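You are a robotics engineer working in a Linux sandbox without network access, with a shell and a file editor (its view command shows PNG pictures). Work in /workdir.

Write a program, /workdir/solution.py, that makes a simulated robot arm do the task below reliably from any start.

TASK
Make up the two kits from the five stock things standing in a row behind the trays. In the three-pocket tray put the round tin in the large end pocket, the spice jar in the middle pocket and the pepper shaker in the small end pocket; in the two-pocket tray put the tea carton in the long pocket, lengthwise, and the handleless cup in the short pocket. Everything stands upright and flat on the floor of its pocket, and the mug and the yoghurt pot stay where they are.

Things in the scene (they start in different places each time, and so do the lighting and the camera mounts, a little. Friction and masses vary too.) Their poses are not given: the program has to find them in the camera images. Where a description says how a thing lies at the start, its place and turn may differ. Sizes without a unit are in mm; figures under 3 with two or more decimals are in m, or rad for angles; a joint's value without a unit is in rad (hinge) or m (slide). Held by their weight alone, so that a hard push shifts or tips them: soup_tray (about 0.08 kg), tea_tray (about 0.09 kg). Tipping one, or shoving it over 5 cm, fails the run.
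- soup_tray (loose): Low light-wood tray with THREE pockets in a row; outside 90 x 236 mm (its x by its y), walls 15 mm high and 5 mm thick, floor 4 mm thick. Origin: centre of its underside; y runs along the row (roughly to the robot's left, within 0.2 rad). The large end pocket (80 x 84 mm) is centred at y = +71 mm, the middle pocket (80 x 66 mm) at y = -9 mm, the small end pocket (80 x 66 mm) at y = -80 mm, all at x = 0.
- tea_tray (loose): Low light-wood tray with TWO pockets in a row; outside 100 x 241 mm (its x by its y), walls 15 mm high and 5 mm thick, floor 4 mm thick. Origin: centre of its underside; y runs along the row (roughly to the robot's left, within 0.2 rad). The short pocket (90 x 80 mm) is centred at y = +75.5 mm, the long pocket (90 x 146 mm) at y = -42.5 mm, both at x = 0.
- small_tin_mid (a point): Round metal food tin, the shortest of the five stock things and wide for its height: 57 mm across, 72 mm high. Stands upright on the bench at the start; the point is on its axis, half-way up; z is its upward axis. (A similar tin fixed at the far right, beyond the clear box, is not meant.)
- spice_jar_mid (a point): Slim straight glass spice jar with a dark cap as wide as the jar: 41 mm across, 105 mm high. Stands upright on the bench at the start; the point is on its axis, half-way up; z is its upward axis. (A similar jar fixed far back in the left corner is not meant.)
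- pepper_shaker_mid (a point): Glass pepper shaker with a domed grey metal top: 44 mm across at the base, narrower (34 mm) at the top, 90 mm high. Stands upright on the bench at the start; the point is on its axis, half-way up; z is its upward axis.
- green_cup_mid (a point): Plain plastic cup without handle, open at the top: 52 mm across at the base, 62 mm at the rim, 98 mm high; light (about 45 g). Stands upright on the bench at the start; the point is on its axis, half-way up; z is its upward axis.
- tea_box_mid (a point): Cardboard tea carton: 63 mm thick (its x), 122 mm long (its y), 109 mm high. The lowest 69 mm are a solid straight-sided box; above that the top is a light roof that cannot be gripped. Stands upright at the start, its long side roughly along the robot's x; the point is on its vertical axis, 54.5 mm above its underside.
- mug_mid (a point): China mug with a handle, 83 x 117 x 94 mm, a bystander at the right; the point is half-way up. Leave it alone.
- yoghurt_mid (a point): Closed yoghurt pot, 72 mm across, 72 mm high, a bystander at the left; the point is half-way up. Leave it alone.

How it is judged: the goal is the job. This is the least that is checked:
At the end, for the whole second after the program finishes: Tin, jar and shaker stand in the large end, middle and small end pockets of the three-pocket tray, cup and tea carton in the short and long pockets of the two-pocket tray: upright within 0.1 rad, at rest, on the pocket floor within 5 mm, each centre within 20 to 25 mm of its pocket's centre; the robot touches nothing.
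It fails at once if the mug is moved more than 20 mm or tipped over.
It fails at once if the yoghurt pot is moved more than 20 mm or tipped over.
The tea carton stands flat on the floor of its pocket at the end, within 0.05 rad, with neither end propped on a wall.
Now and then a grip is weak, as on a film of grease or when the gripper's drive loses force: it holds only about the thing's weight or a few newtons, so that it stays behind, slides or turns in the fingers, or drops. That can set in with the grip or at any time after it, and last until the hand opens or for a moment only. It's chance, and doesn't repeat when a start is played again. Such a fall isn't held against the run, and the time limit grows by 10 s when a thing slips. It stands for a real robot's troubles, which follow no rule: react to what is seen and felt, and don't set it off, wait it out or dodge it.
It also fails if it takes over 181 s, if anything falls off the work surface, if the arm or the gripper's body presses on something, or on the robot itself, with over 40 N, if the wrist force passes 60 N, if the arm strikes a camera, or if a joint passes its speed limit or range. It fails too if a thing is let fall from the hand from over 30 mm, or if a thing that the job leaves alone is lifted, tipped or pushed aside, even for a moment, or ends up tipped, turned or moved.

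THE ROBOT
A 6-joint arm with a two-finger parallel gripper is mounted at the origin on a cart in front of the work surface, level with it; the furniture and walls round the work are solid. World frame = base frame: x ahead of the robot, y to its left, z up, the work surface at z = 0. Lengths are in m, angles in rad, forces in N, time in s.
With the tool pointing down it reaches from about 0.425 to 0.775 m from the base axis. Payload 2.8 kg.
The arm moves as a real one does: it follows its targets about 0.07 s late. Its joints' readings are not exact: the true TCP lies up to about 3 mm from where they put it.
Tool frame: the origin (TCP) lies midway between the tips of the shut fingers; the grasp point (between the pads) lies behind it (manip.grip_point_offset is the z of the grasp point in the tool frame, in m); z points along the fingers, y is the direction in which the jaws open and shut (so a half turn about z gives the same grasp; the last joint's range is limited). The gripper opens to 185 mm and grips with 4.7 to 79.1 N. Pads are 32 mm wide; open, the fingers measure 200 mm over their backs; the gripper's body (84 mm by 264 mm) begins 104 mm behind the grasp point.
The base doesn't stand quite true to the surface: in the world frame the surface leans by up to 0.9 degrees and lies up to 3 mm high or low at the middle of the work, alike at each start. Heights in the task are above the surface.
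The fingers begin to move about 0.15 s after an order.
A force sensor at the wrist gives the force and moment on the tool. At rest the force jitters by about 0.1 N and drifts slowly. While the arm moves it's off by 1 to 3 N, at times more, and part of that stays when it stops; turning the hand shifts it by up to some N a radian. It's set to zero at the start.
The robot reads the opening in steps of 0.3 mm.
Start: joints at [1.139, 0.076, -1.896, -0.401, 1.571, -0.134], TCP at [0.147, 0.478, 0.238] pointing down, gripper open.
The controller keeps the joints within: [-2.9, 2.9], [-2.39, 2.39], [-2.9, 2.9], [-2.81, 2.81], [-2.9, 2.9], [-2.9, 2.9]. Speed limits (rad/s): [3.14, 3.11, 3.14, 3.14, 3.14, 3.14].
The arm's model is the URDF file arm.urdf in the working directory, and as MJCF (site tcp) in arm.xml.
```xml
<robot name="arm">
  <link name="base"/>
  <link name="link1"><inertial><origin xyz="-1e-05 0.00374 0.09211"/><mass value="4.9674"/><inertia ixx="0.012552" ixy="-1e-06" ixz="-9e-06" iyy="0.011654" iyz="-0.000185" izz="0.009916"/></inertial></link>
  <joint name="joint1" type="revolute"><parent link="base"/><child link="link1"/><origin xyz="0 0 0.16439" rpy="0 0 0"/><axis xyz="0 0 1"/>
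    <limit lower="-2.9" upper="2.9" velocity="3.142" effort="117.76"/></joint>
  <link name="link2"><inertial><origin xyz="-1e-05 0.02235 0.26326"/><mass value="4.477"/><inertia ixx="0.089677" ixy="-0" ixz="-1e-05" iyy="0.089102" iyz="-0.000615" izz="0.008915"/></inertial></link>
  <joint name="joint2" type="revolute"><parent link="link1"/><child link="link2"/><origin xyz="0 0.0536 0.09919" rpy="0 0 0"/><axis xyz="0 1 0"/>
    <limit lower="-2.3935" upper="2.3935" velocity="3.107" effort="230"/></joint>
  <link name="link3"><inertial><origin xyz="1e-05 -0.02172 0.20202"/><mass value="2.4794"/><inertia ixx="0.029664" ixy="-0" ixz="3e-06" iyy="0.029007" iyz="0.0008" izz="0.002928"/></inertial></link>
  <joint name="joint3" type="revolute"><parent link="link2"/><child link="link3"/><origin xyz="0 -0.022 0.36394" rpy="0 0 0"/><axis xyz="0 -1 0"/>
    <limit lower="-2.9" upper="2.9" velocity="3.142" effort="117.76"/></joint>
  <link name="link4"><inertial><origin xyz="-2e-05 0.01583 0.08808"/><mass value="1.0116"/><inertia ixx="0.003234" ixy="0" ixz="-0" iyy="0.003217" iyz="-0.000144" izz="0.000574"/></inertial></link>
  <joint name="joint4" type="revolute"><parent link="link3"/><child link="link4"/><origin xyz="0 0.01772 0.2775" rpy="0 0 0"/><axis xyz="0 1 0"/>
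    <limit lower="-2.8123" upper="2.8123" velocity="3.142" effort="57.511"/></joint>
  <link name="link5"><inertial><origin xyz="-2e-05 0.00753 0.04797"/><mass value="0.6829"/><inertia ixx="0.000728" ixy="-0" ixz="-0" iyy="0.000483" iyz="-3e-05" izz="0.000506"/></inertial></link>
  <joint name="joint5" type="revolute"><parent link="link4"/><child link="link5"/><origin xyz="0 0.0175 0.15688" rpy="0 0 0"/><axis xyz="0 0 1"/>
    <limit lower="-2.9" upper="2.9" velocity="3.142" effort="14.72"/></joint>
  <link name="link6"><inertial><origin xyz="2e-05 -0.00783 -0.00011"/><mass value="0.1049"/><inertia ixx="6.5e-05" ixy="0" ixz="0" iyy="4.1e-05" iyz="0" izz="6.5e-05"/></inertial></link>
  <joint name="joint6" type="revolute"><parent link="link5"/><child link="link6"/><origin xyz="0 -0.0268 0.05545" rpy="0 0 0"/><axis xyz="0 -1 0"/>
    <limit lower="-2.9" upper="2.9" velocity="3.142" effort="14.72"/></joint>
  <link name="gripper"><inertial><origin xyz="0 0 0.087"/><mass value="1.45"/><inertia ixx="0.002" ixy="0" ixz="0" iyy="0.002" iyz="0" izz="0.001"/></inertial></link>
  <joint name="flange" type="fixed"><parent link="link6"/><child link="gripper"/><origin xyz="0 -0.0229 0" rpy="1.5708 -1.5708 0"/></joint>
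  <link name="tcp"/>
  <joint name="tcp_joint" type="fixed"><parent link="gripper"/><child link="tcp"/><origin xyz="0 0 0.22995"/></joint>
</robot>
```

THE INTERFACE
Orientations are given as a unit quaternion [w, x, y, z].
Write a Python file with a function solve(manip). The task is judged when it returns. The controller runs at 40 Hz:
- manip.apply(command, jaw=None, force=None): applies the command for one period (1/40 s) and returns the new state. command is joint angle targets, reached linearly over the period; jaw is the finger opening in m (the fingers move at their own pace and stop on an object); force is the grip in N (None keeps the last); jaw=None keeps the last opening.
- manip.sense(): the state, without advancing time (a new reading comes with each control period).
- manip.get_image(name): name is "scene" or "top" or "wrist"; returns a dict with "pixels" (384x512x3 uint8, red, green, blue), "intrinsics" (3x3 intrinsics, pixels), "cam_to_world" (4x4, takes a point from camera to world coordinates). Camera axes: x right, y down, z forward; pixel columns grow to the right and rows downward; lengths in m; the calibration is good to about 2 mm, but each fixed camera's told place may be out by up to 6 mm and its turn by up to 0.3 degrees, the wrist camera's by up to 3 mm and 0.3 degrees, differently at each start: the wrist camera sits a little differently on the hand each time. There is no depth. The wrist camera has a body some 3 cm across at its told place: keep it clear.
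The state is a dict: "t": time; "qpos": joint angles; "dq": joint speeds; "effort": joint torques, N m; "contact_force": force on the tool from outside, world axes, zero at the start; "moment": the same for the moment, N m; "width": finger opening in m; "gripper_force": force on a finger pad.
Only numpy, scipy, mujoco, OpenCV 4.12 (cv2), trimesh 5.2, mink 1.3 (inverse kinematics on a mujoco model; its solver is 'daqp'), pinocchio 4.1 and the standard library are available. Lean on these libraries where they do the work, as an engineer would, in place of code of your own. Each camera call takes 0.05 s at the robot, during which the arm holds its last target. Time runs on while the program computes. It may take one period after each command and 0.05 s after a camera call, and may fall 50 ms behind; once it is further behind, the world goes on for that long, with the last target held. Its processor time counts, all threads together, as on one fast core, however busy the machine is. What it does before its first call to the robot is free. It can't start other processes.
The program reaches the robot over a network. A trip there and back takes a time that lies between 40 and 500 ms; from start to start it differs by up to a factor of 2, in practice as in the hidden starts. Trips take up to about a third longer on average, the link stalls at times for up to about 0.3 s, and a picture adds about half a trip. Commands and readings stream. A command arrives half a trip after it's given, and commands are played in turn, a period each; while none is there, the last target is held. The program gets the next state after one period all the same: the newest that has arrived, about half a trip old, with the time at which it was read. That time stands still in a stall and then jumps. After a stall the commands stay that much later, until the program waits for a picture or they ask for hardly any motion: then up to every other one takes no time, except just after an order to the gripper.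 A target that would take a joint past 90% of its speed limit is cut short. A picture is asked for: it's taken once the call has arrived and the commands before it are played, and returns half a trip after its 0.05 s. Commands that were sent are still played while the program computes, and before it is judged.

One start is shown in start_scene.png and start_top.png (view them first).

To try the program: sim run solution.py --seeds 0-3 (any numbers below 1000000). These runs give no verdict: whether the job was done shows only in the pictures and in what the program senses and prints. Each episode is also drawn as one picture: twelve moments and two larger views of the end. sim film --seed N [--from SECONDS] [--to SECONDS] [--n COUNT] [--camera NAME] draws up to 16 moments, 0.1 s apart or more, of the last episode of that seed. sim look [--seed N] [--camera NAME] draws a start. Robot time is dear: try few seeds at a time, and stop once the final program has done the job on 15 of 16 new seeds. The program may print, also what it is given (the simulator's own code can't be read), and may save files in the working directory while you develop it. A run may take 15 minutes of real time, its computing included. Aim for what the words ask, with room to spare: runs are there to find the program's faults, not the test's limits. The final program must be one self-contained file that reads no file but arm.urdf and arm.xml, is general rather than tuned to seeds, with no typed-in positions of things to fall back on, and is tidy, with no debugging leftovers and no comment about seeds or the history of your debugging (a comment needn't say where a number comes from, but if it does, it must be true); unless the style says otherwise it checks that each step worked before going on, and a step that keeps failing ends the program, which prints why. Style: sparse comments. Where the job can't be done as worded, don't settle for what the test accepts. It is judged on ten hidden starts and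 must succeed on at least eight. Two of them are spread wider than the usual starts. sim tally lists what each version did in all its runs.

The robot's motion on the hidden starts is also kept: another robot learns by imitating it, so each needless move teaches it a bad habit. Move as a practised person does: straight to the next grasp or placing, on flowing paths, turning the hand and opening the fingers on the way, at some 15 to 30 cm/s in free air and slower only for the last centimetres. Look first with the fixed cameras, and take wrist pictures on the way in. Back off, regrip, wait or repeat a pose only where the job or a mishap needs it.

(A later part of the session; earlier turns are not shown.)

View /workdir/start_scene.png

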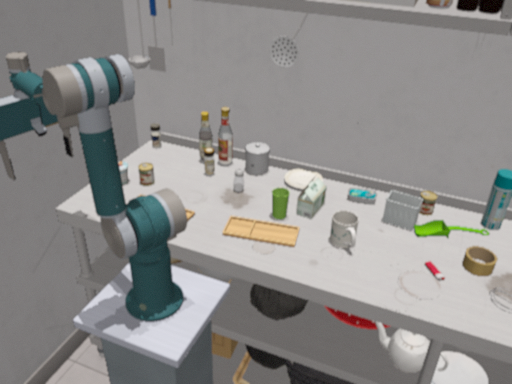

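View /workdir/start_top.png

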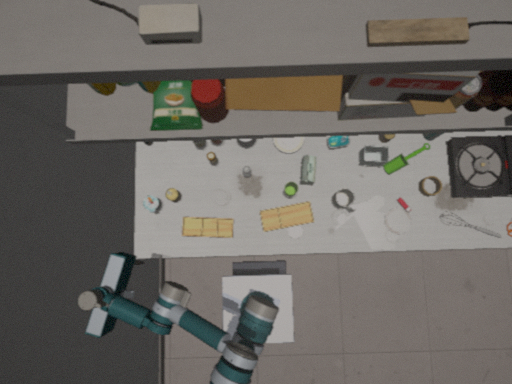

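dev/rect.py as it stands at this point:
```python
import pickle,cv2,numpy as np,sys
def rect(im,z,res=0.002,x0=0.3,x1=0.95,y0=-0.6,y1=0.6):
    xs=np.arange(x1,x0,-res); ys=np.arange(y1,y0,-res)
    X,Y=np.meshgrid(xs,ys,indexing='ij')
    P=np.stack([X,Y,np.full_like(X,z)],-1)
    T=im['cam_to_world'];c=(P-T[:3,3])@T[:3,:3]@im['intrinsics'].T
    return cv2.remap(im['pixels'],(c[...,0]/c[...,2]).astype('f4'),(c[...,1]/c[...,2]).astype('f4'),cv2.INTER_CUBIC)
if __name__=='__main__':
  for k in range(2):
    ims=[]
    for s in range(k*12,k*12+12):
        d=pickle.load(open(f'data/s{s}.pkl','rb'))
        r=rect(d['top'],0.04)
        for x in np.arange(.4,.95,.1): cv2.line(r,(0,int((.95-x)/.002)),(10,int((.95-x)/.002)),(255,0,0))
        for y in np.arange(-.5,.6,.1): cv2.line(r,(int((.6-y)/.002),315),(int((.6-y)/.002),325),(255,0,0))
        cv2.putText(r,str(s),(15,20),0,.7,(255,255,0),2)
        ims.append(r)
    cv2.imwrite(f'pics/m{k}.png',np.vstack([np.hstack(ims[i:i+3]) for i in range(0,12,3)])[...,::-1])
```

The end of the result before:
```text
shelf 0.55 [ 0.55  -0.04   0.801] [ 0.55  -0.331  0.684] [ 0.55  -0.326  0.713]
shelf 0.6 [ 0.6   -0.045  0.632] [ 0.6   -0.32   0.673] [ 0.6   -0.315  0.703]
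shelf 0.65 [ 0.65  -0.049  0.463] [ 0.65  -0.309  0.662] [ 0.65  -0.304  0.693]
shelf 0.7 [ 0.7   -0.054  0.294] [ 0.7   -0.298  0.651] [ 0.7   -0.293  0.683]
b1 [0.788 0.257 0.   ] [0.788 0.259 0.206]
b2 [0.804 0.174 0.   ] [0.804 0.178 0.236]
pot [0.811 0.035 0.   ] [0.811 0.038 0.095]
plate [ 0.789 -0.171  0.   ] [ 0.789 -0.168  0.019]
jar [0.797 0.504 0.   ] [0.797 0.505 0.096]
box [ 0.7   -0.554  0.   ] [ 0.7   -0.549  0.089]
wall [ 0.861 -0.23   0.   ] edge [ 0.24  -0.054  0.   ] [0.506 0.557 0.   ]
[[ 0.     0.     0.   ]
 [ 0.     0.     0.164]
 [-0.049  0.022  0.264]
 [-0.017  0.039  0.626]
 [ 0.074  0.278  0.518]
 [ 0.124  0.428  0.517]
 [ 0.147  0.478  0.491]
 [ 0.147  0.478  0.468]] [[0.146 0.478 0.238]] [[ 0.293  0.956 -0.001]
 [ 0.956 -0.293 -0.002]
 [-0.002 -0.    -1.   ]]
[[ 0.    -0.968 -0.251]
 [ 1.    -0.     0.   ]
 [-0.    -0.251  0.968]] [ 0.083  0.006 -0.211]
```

```bash
cd /workdir; cat > dev/survey.py <<'E'
import pickle, time
import numpy as np, mujoco
from scipy.spatial.transform import Rotation as Rot
M=mujoco.MjModel.from_xml_path('arm.xml');D=mujoco.MjData(M)
def fk(q):
    D.qpos[:]=q;mujoco.mj_kinematics(M,D);return D.site_xpos[0].copy(),D.site_xmat[0].reshape(3,3).copy()
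def ik(p,R,q):
    q=q.copy();J=np.zeros((6,6))
    for _ in range(20):
        p0,R0=fk(q);e=np.r_[p-p0,Rot.from_matrix(R@R0.T).as_rotvec()]
        if abs(e).max()<1e-5:break
        mujoco.mj_comPos(M,D);mujoco.mj_jacSite(M,D,J[:3],J[3:],0);q+=np.linalg.solve(J,e)
    return q
def down(a):
    c,s=np.cos(a),np.sin(a);return np.array([[c,s,0],[s,-c,0],[0,0,-1.]])
def solve(manip):
    q=manip.sense()['qpos'];p,R=fk(q);a=np.arctan2(R[1,0],R[0,0]);cur=np.r_[p,a]
    out=[];log=[]
    for w,j in [((.56,.28,.17,0.2),.1),((.62,.08,.17,0),.1),((.62,-.1,.17,0),.07),((.56,-.28,.17,-.2),.07),((.42,-.2,.17,-1.2),.1),((.42,.2,.17,-1.0),.0)]:
        w=np.array(w);n=int(40*max(np.linalg.norm((w-cur)[:3])/.22,.9))
        for i in range(1,n+1):
            u=i/n;u=u**3*(10-15*u+6*u*u);x=cur+(w-cur)*u;q=ik(x[:3],down(x[3]),q);log.append((q,manip.apply(q,jaw=j)))
        cur=w
        im=manip.get_image('wrist');im['s']=manip.sense();im['goal']=w;out.append(im)
    pickle.dump((out,log),open('/workdir/data/w.pkl','wb'))
E
for s in 2 20; do sim run dev/survey.py --seeds $s; mv data/w.pkl data/w$s.pkl; done
cat > dev/wm.py <<'E'
import pickle,cv2,numpy as np,sys
rows=[]
for s in sys.argv[1:]:
    o,_=pickle.load(open(f'data/w{s}.pkl','rb'))
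    rows+= [np.hstack([i['pixels'] for i in o[k:k+3]]) for k in (0,3)]
cv2.imwrite('pics/m.png',np.vstack(rows)[...,::-1])
E
python dev/wm.py 2 20
```

View /workdir/pics/m.png

```text
seed 2: ran (10.17 s)
  peaks (forces smoothed over 0.04 s; joint_speed as a share of its limit): {'wrist_N': 2.39, 'joint_speed': 0.64}
seed 2 drawn, picture: /workdir/pics/film_27_2.png
1 run
seed 20: ran (10.72 s)
  peaks (forces smoothed over 0.04 s; joint_speed as a share of its limit): {'wrist_N': 2.39, 'joint_speed': 0.64}
seed 20 drawn, picture: /workdir/pics/film_28_20.png
1 run
```

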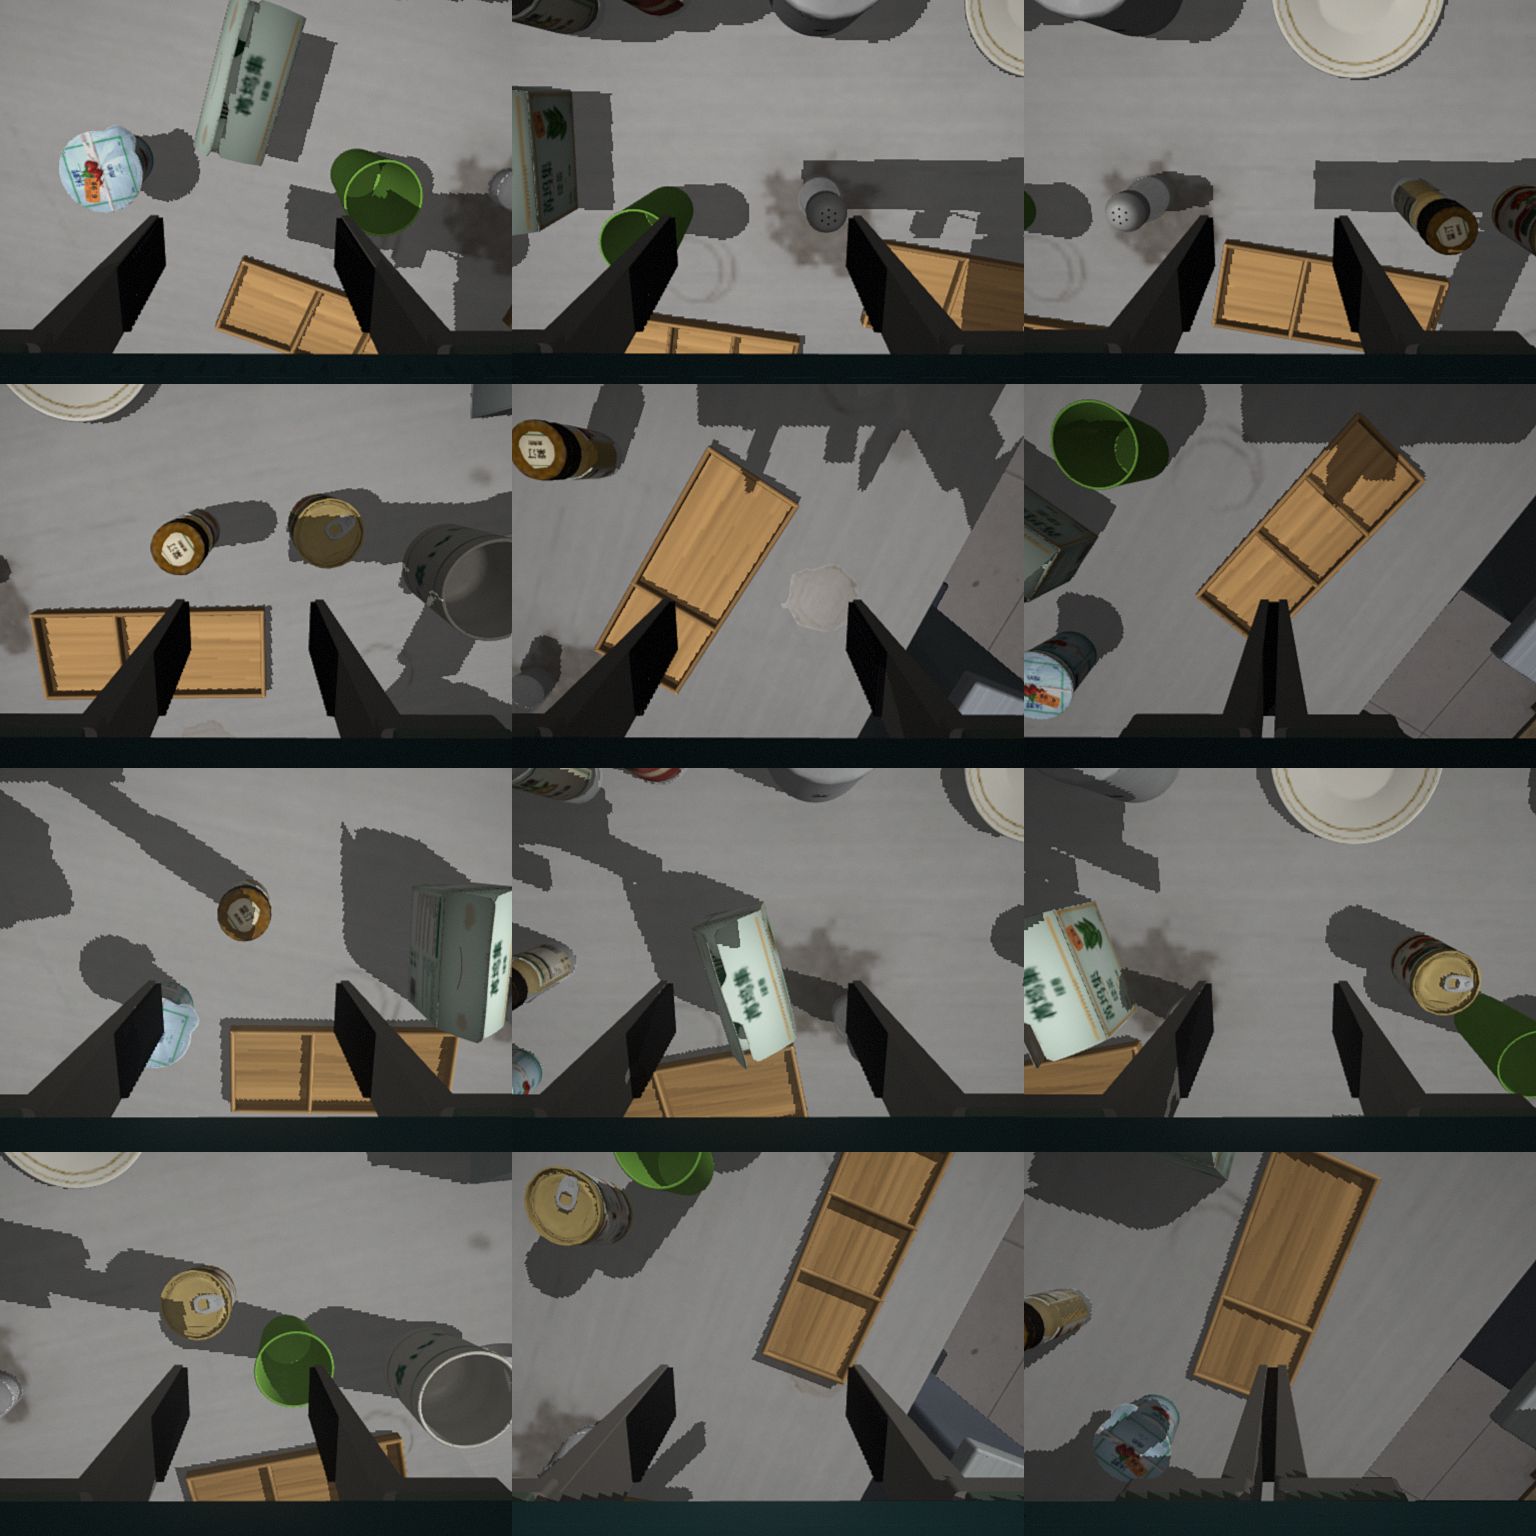

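```bash
cd /workdir; cat > dev/lab.py <<'E'
import numpy as np
px=[(428,181),(841,154),(1486,170),(213,479),(1034,497),(1461,453),(395,790),(810,786),(1590,809),(258,1148),(1031,1150),(1669,1154),
(172,166),(939,137),(1539,200),(317,526),(873,527),(1534,529),(280,849),(745,834),(1510,853),(349,1136),(752,1136),(1367,1174)]
SH=np.array([(.95-(v%325)*.002,.6-(u%600)*.002) for u,v in px])
E
python - <<'E'
import sys;sys.path.insert(0,'dev')
from lab import *
import pickle,cv2
t=[]
for s in range(24):
    d=pickle.load(open(f'data/s{s}.pkl','rb'));r=[]
    for n in('top','scene'):
        im=d[n];T=im['cam_to_world'];c=(np.r_[SH[s],.045]-T[:3,3])@T[:3,:3]@im['intrinsics'].T;u,v=np.round(c[:2]/c[2]).astype(int)
        r.append(cv2.resize(im['pixels'][v-21:v+21,u-14:u+14],None,fx=7,fy=7,interpolation=cv2.INTER_NEAREST))
    t.append(np.hstack(r))
cv2.imwrite('pics/m.png',np.vstack([np.hstack(t[i:i+4]) for i in range(0,24,4)])[...,::-1])
o,log=pickle.load(open('data/w2.pkl','rb'))
a=[o[1]['pixels'][150:260,260:370],o[2]['pixels'][140:250,60:170],o[3]['pixels'][110:220,130:240],o[3]['pixels'][90:200,270:380]]
cv2.imwrite('pics/a.png',np.hstack([cv2.resize(x,None,fx=4,fy=4,interpolation=cv2.INTER_CUBIC) for x in a])[...,::-1])
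np.set_printoptions(precision=4,suppress=True,linewidth=150)
for i in o: print(i['goal'],i['cam_to_world'][:3,3],i['s']['width'],i['s']['contact_force'])
for q,s in log[::6]: print(round(s['t'],3),s['contact_force'],s['width'],(q-s['qpos']))
E
```

View /workdir/pics/m.png

View /workdir/pics/a.png

```text
[0.56 0.28 0.17 0.2 ] [0.6419 0.2902 0.3813] 0.09997400000000001 [-0.7413 -0.477   0.0718]
[0.62 0.08 0.17 0.  ] [0.7026 0.0724 0.3807] 0.09997400000000001 [-0.4864  0.0549  0.2045]
[ 0.62 -0.1   0.17  0.  ] [ 0.7026 -0.1058  0.3812] 0.06993 [-0.5547 -0.0951  0.2107]
[ 0.56 -0.28  0.17 -0.2 ] [ 0.6393 -0.3029  0.3811] 0.06993 [-0.4883  0.0396 -0.1652]
[ 0.42 -0.2   0.17 -1.2 ] [ 0.4475 -0.2781  0.3808] 0.09997400000000001 [-0.3238  0.1755 -0.1954]
[ 0.42  0.2   0.17 -1.  ] [0.4588 0.1263 0.3813] 0.000518 [-0.8306 -0.5512 -0.0323]
0.0 [0. 0. 0.] 0.184667 [-0.     -0.001  -0.0027 -0.0036  0.     -0.    ]
0.125 [-0.0339  0.0836  0.0467] 0.184667 [-0.0047 -0.0015 -0.0046 -0.005  -0.      0.0008]
0.267 [-0.4797 -0.1823  0.2088] 0.179487 [-0.0262 -0.0035 -0.0119 -0.0094 -0.      0.0042]
0.425 [-1.4678 -0.0735 -1.0863] 0.152033 [-0.0561 -0.0048 -0.0193 -0.0166 -0.      0.0091]
0.575 [-0.4505  1.079   0.7918] 0.12380200000000001 [-0.0873  0.0017 -0.0222 -0.0249 -0.      0.0136]
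0.725 [-0.9509 -0.1107  0.5436] 0.102046 [-0.115   0.0179 -0.0149 -0.0322 -0.      0.0194]
0.875 [ 1.6029 -0.5297  1.3224] 0.09997400000000001 [-0.1321  0.045   0.0044 -0.0349 -0.      0.0273]
1.017 [0.0671 0.2098 1.956 ] 0.09997400000000001 [-0.1404  0.072   0.0359 -0.0325 -0.      0.0392]
1.175 [-1.9392 -1.2181 -0.369 ] 0.09997400000000001 [-0.1222  0.0878  0.0709 -0.0205  0.      0.0484]
1.325 [-0.4967 -2.2385 -1.66  ] 0.09997400000000001 [-0.1008  0.0938  0.0916 -0.0057  0.      0.0548]
1.467 [ 0.8718  0.0253 -2.3779] 0.09997400000000001 [-0.0798  0.0905  0.1012  0.0066  0.      0.0561]
1.625 [ 1.1648 -1.0953 -1.5101] 0.09997400000000001 [-0.0503  0.0683  0.0852  0.0175  0.      0.044 ]
1.775 [ 0.4027 -1.1137 -0.7451] 0.09997400000000001 [-0.0278  0.0445  0.0595  0.0172  0.      0.0289]
1.917 [-0.8514 -1.3479  1.0813] 0.09997400000000001 [-0.0112  0.0225  0.032   0.0113  0.      0.014 ]
2.292 [-0.6327 -0.3626 -0.0256] 0.09997400000000001 [-0.      0.0013  0.0015  0.0009 -0.      0.0001]
2.433 [-0.767  -0.4866  0.1356] 0.09997400000000001 [-0.0167 -0.0029 -0.0061 -0.0023  0.     -0.0067]
2.583 [-1.3612  2.1742  0.5667] 0.09997400000000001 [-0.0716 -0.0148 -0.0259 -0.0103 -0.0001 -0.0312]
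2.742 [ 0.4427  0.5105 -1.7571] 0.09997400000000001 [-0.1133 -0.0139 -0.0202 -0.0115  0.     -0.047 ]
2.892 [-2.7176  1.4861 -0.7295] 0.09997400000000001 [-0.1169  0.002   0.006  -0.0012 -0.     -0.0482]
3.042 [ 0.7031 -3.018   0.5711] 0.09997400000000001 [-0.0708  0.0121  0.0224  0.0059  0.     -0.0303]
3.192 [-0.317  -2.9308  0.1714] 0.09997400000000001 [-0.0153  0.0056  0.0096  0.0042  0.0001 -0.0096]
3.558 [-0.3427 -0.5233  0.0586] 0.09997400000000001 [-0.0082 -0.0017 -0.0022 -0.0011  0.     -0.0107]
3.717 [-0.6764  0.449   0.4422] 0.09686600000000001 [-0.0568 -0.0087 -0.0141 -0.006  -0.0001 -0.0535]
3.858 [-0.5101  1.2248  1.9681] 0.074851 [-0.1071 -0.0099 -0.0156 -0.0082 -0.0001 -0.0999]
4.008 [ 1.121   2.1036 -1.2572] 0.070189 [-0.112   0.0029  0.0065 -0.0009 -0.     -0.106 ]
4.158 [-3.7458 -0.5779  0.6247] 0.06993 [-0.0718  0.012   0.0213  0.0057  0.     -0.0691]
4.317 [-0.1054 -2.2157  0.4943] 0.06993 [-0.017   0.0056  0.0083  0.0038  0.0001 -0.0176]
4.692 [-0.3688 -0.1746  0.3209] 0.06993 [-0.0107 -0.0022 -0.0037 -0.0017 -0.     -0.0036]
4.833 [0.514  2.352  0.1943] 0.06993 [-0.0606 -0.012  -0.0205 -0.0085 -0.0001 -0.0195]
4.992 [-0.8797  0.7764 -2.8956] 0.06993 [-0.1069 -0.0145 -0.0221 -0.0118 -0.0001 -0.0352]
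5.133 [-1.0243 -1.2362 -0.8235] 0.06993 [-0.1166 -0.0008  0.001  -0.0031 -0.     -0.0385]
5.283 [-0.4392 -1.287  -0.4392] 0.06993 [-0.0742  0.0089  0.0168  0.0033  0.     -0.0245]
5.442 [-1.9525 -1.9441  0.5572] 0.06993 [-0.016   0.0055  0.009   0.004   0.0001 -0.006 ]
5.817 [-0.6593 -0.2684  0.0152] 0.06993 [ 0.0009 -0.0132 -0.0222 -0.0093  0.      0.0351]
5.967 [ 0.0108 -0.5986 -0.2072] 0.073038 [-0.0015 -0.0774 -0.1268 -0.0513  0.      0.1862]
6.117 [ 0.4656 -1.5159 -0.5036] 0.09608900000000001 [-0.0062 -0.1381 -0.2098 -0.0756 -0.      0.3297]
6.267 [-0.4431 -3.8014  0.078 ] 0.099715 [-0.0104 -0.1461 -0.2026 -0.0611 -0.      0.3478]
6.417 [-2.3851 -0.1178 -0.5972] 0.09997400000000001 [-0.0093 -0.0979 -0.1237 -0.0307  0.      0.2276]
6.567 [-0.8202  0.8484 -0.7767] 0.09997400000000001 [-0.0058 -0.0274 -0.0347 -0.0112  0.      0.0649]
6.942 [-0.6259  0.1747  0.2005] 0.09997400000000001 [ 0.0022 -0.004  -0.0059 -0.0022 -0.      0.0035]
7.083 [-0.7735 -0.0956  0.0971] 0.097902 [ 0.0249 -0.0168 -0.0177 -0.003  -0.      0.0176]
7.242 [-0.7831 -1.9186  0.6347] 0.072002 [ 0.0616 -0.0323 -0.0342 -0.0037  0.      0.0414]
7.392 [-1.8149 -1.0407 -0.5186] 0.04403 [ 0.0999 -0.0414 -0.0433 -0.0026  0.      0.0719]
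7.542 [-0.9598 -0.7065  0.3256] 0.015799 [ 0.1441 -0.0394 -0.0394 -0.0004  0.      0.1075]
7.683 [-0.4836 -2.1942  0.7266] 0.001036 [ 0.1807 -0.0193 -0.0187  0.0004  0.      0.1382]
7.833 [-2.5106 -3.74   -0.4397] 0.000518 [ 0.1884  0.0132  0.0121 -0.0001  0.      0.1459]
7.992 [-3.2332  1.9088  0.9567] 0.000518 [ 0.1605  0.0424  0.043  -0.0002 -0.      0.1245]
8.142 [-1.0669  0.4001  1.2351] 0.000518 [ 0.1218  0.0509  0.0546  0.0018 -0.      0.0942]
8.292 [-2.4459  1.2813 -0.2392] 0.000518 [ 0.0764  0.0413  0.0468  0.0048 -0.      0.059 ]
8.433 [-0.1354  0.0161 -0.6485] 0.000518 [ 0.0376  0.0253  0.0303  0.0067 -0.      0.0294]
8.583 [-0.6854  0.057  -0.9975] 0.000518 [ 0.0082  0.0089  0.0111  0.0051 -0.      0.0068]
```

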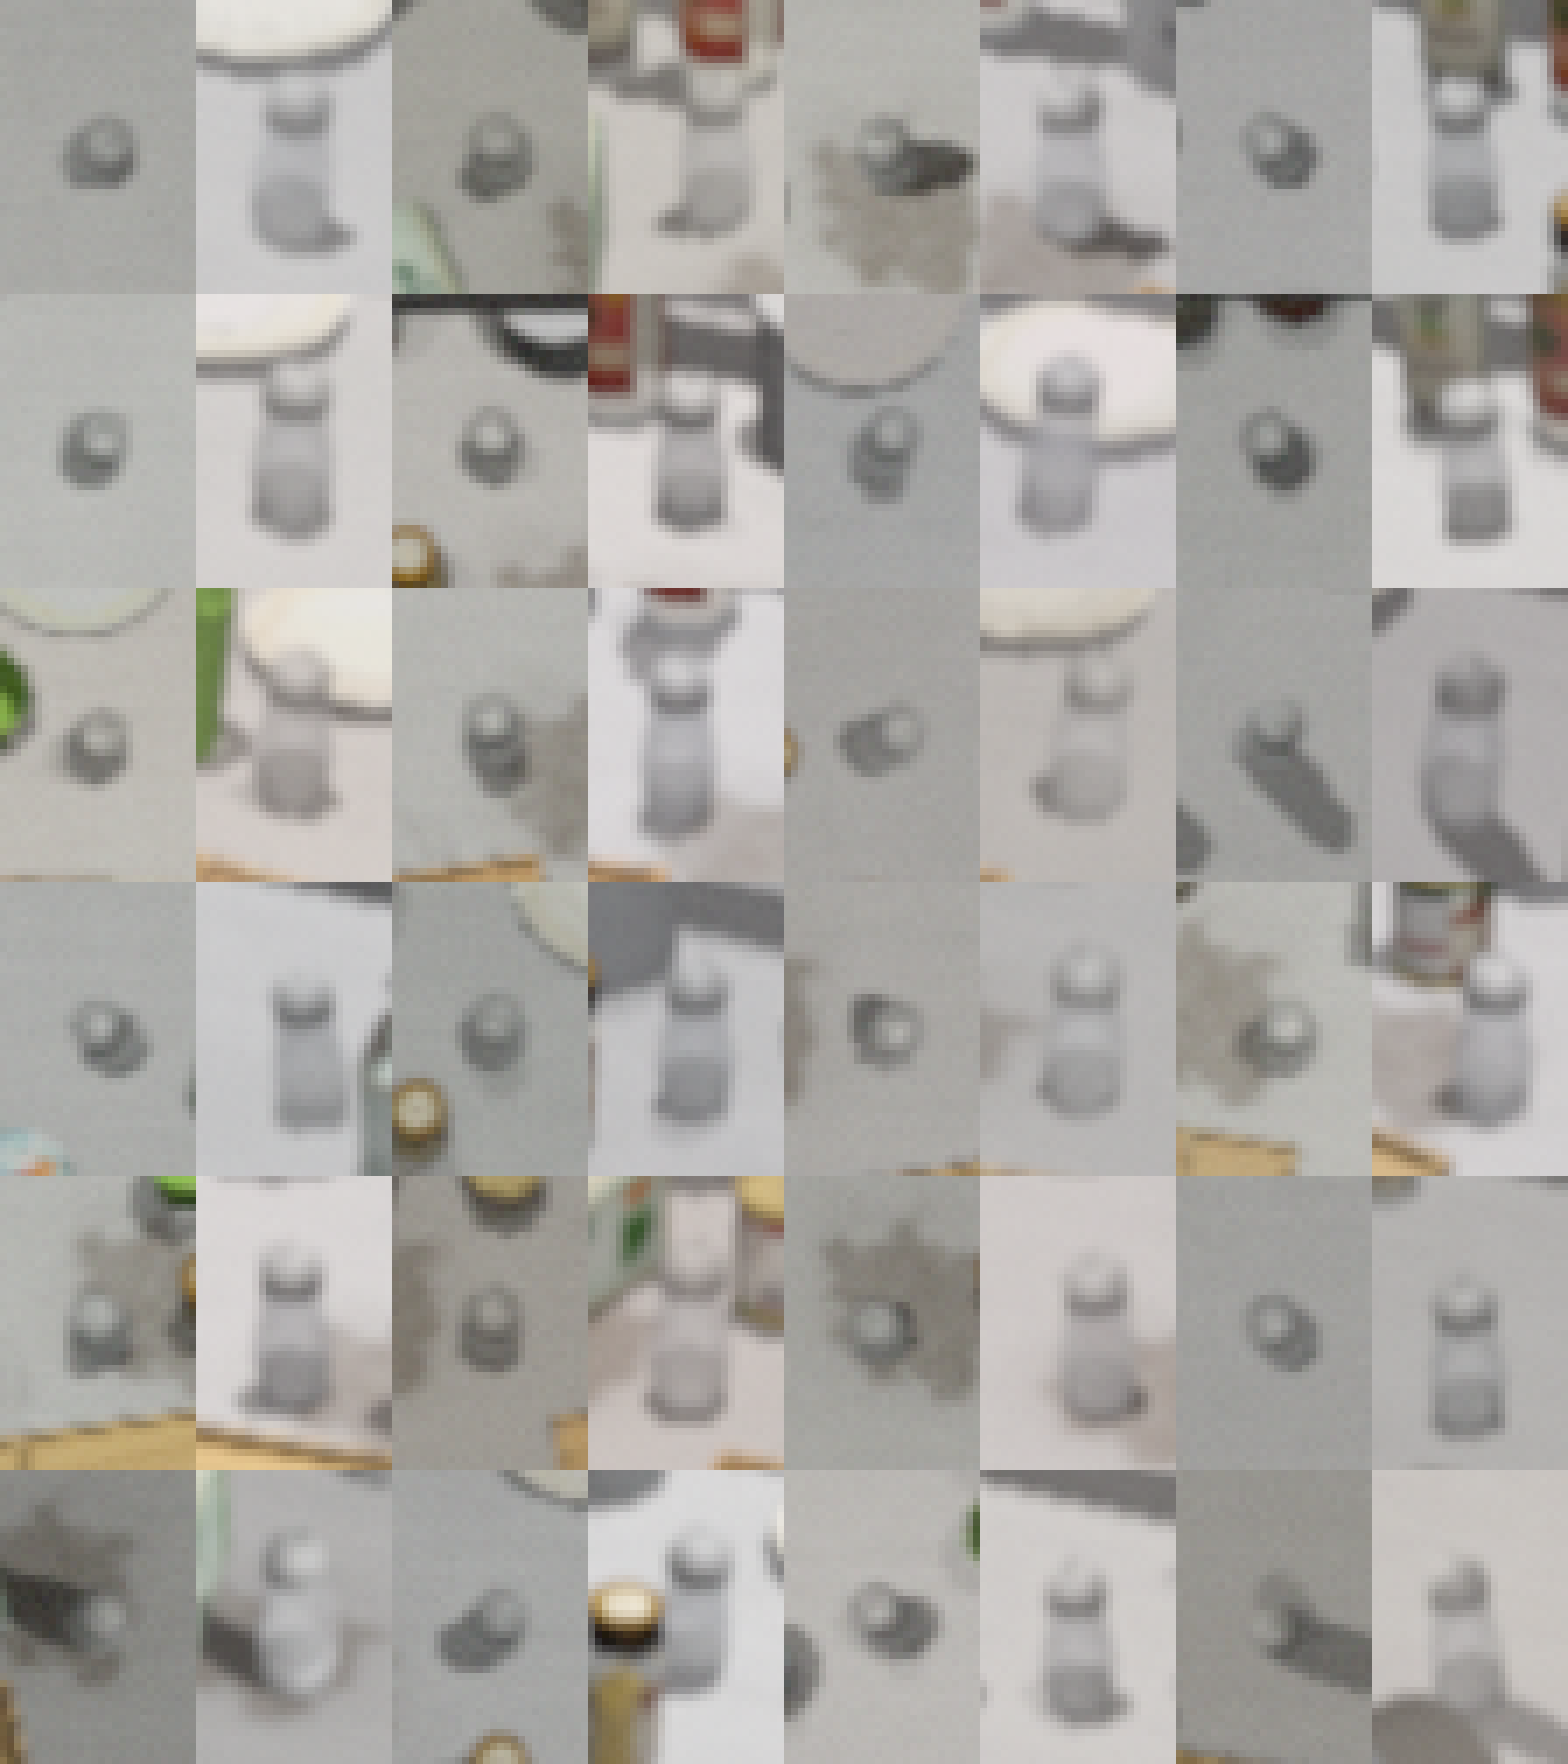

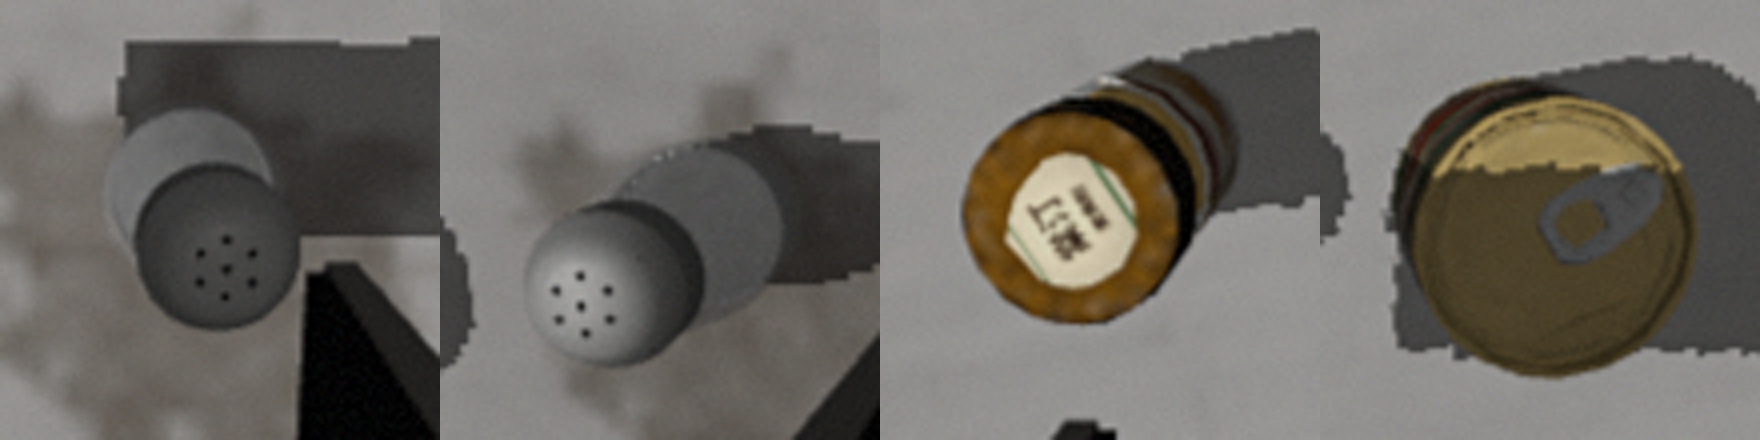

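```bash
cd /workdir; python - <<'E'
import pickle,cv2,numpy as np
import sys;sys.path.insert(0,'dev')
from rect import rect
def chrom(px,ref=None):
    L=np.log(px.astype('f4')+8)
    c=np.stack([L[...,0]-L[...,1],(L[...,0]+L[...,1])/2-L[...,2]],-1)
    return c-np.median(c.reshape(-1,2),0),L.mean(-1)
rows=[]
for s in (0,2,6,20,23):
    d=pickle.load(open(f'data/s{s}.pkl','rb'))
    r=rect(d['top'],.04,x1=.78);c,l=chrom(r)
    rows.append(np.hstack([r]+[np.repeat(np.clip(128+c[...,i:i+1]*k,0,255).astype('u1'),3,2) for i,k in((0,600),(1,150))]))
cv2.imwrite('pics/m.png',np.vstack(rows)[...,::-1])
rows=[]
for s,i in ((2,0),(2,3),(20,0),(20,2)):
    r=pickle.load(open(f'data/w{s}.pkl','rb'))[0][i]['pixels'];c,l=chrom(r)
    rows.append(np.hstack([r]+[np.repeat(np.clip(128+c[...,i:i+1]*k,0,255).astype('u1'),3,2) for i,k in((0,600),(1,150))]))
cv2.imwrite('pics/a.png',np.vstack(rows)[...,::-1])
from scipy import ndimage as ni
np.set_printoptions(precision=2,suppress=True,linewidth=150)
for s in range(24):
    d=pickle.load(open(f'data/s{s}.pkl','rb'))
    r=rect(d['top'],.04,x1=.75,y0=-.48,y1=.48);c,l=chrom(r)
    lab,n=ni.label((c[...,1]>.25)|(c[...,0]<-.06))
    print(s,[(int((lab==k).sum()),*np.round(np.median(c[lab==k],0).astype(float),2).tolist()) for k in range(1,n+1) if (lab==k).sum()>200])
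E
```

View /workdir/pics/m.png

View /workdir/pics/a.png

```text
0 [(388, -0.45, -0.19), (249, 0.13, 0.37), (991, -0.27, 0.58), (928, -0.07, 0.01), (492, 0.08, 0.35), (4669, 0.19, 0.38), (5376, 0.19, 0.38)]
1 [(597, -0.5, -0.23), (1159, -0.07, 0.01), (942, -0.28, 0.59), (476, 0.08, 0.36), (292, 0.13, 0.38), (4833, 0.15, 0.43), (5450, 0.15, 0.43)]
2 [(326, -0.4, -0.18), (1086, -0.08, 0.02), (214, -0.08, 0.06), (265, 0.13, 0.37), (901, -0.28, 0.59), (522, 0.08, 0.37), (519, -0.1, -0.08), (203, -0.1, -0.06), (5443, 0.16, 0.42), (4702, 0.16, 0.41)]
3 [(411, -0.45, -0.19), (945, -0.27, 0.58), (479, 0.08, 0.35), (1399, -0.07, 0.01), (238, 0.14, 0.37), (799, -0.11, -0.09), (5343, 0.15, 0.37), (4737, 0.15, 0.37)]
4 [(688, -0.56, -0.28), (533, -0.08, 0.01), (465, 0.06, 0.33), (844, -0.25, 0.58), (212, -0.1, -0.05), (5248, 0.15, 0.37), (4548, 0.11, 0.35)]
5 [(544, -0.49, -0.25), (887, -0.25, 0.58), (553, -0.08, 0.01), (453, 0.04, 0.33), (4582, 0.1, 0.34), (5175, 0.12, 0.36)]
6 [(373, -0.34, -0.16), (388, -0.08, 0.01), (849, -0.18, 0.3), (308, 0.03, 0.28), (4557, 0.12, 0.32), (5168, 0.1, 0.31)]
7 [(342, -0.43, -0.2), (1138, -0.07, 0.01), (258, 0.14, 0.36), (944, -0.28, 0.6), (501, 0.08, 0.36), (446, -0.11, -0.07), (5430, 0.18, 0.44), (4774, 0.18, 0.44)]
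8 [(492, -0.44, -0.2), (867, -0.25, 0.61), (497, 0.04, 0.32), (668, -0.08, 0.02), (269, 0.13, 0.37), (237, -0.1, -0.08), (5267, 0.12, 0.36), (4560, 0.09, 0.34)]
9 [(289, -0.38, -0.17), (276, 0.13, 0.39), (480, 0.06, 0.34), (892, -0.27, 0.59), (618, -0.08, 0.01), (238, -0.08, 0.05), (5422, 0.19, 0.41), (4764, 0.19, 0.41)]
10 [(471, -0.48, -0.21), (961, -0.24, 0.44), (395, 0.07, 0.32), (471, -0.08, 0.01), (261, -0.12, -0.09), (475, -0.1, -0.09), (5410, 0.16, 0.37), (4676, 0.16, 0.37)]
11 [(665, -0.55, -0.25), (1037, -0.28, 0.56), (275, 0.13, 0.38), (1112, -0.08, 0.01), (474, 0.08, 0.37), (567, -0.1, -0.09), (5573, 0.18, 0.41), (4848, 0.18, 0.41)]
12 [(472, -0.48, -0.21), (693, -0.08, 0.01), (481, 0.07, 0.34), (266, 0.13, 0.37), (862, -0.26, 0.59), (371, -0.1, -0.06), (245, -0.1, -0.05), (4681, 0.17, 0.39), (4968, 0.17, 0.39)]
13 [(319, -0.37, -0.15), (928, -0.07, 0.01), (987, -0.22, 0.39), (212, 0.12, 0.33), (434, 0.07, 0.33), (675, -0.1, -0.09), (5432, 0.15, 0.39), (4822, 0.16, 0.39)]
14 [(445, -0.48, -0.21), (286, 0.13, 0.36), (1038, -0.27, 0.57), (758, -0.07, 0.01), (488, 0.08, 0.36), (789, -0.11, -0.09), (4812, 0.15, 0.4), (5444, 0.15, 0.4)]
15 [(486, -0.42, -0.21), (792, -0.16, 0.3), (5145, 0.13, 0.32), (4418, 0.12, 0.31)]
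16 [(523, -0.49, -0.23), (881, -0.27, 0.59), (710, -0.08, 0.01), (472, 0.07, 0.34), (256, 0.14, 0.37), (5384, 0.15, 0.41), (4779, 0.15, 0.42)]
17 [(613, -0.42, -0.2), (454, 0.07, 0.34), (874, -0.07, 0.01), (911, -0.2, 0.33), (225, 0.12, 0.32), (244, -0.12, -0.09), (550, -0.1, -0.1), (5382, 0.15, 0.37), (4651, 0.15, 0.37)]
18 [(447, -0.47, -0.21), (1160, -0.07, 0.01), (1048, -0.27, 0.58), (269, 0.13, 0.37), (501, 0.08, 0.36), (824, -0.11, -0.09), (4676, 0.14, 0.41), (5297, 0.14, 0.41)]
19 [(356, -0.46, -0.2), (955, -0.26, 0.47), (1228, -0.07, 0.01), (229, 0.13, 0.35), (478, 0.08, 0.33), (377, -0.1, -0.08), (5284, 0.17, 0.37), (4713, 0.18, 0.4)]
20 [(464, -0.39, -0.16), (980, -0.07, 0.01), (480, 0.09, 0.36), (305, 0.13, 0.37), (1037, -0.18, 0.29), (842, -0.11, -0.1), (5665, 0.18, 0.43), (4524, 0.15, 0.34)]
21 [(287, -0.39, -0.17), (417, 0.07, 0.32), (671, -0.07, 0.01), (915, -0.25, 0.44), (306, -0.11, -0.07), (4545, 0.16, 0.34), (5362, 0.17, 0.37)]
22 [(478, -0.47, -0.22), (929, -0.27, 0.59), (483, 0.06, 0.33), (724, -0.07, 0.01), (239, 0.14, 0.36), (242, -0.1, -0.06), (5208, 0.11, 0.34), (4551, 0.09, 0.33)]
23 [(451, -0.49, -0.22), (549, 0.09, 0.37), (1010, -0.08, 0.01), (1095, -0.29, 0.59), (239, 0.13, 0.36), (597, -0.11, -0.1), (4857, 0.15, 0.44), (5583, 0.15, 0.44)]
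```

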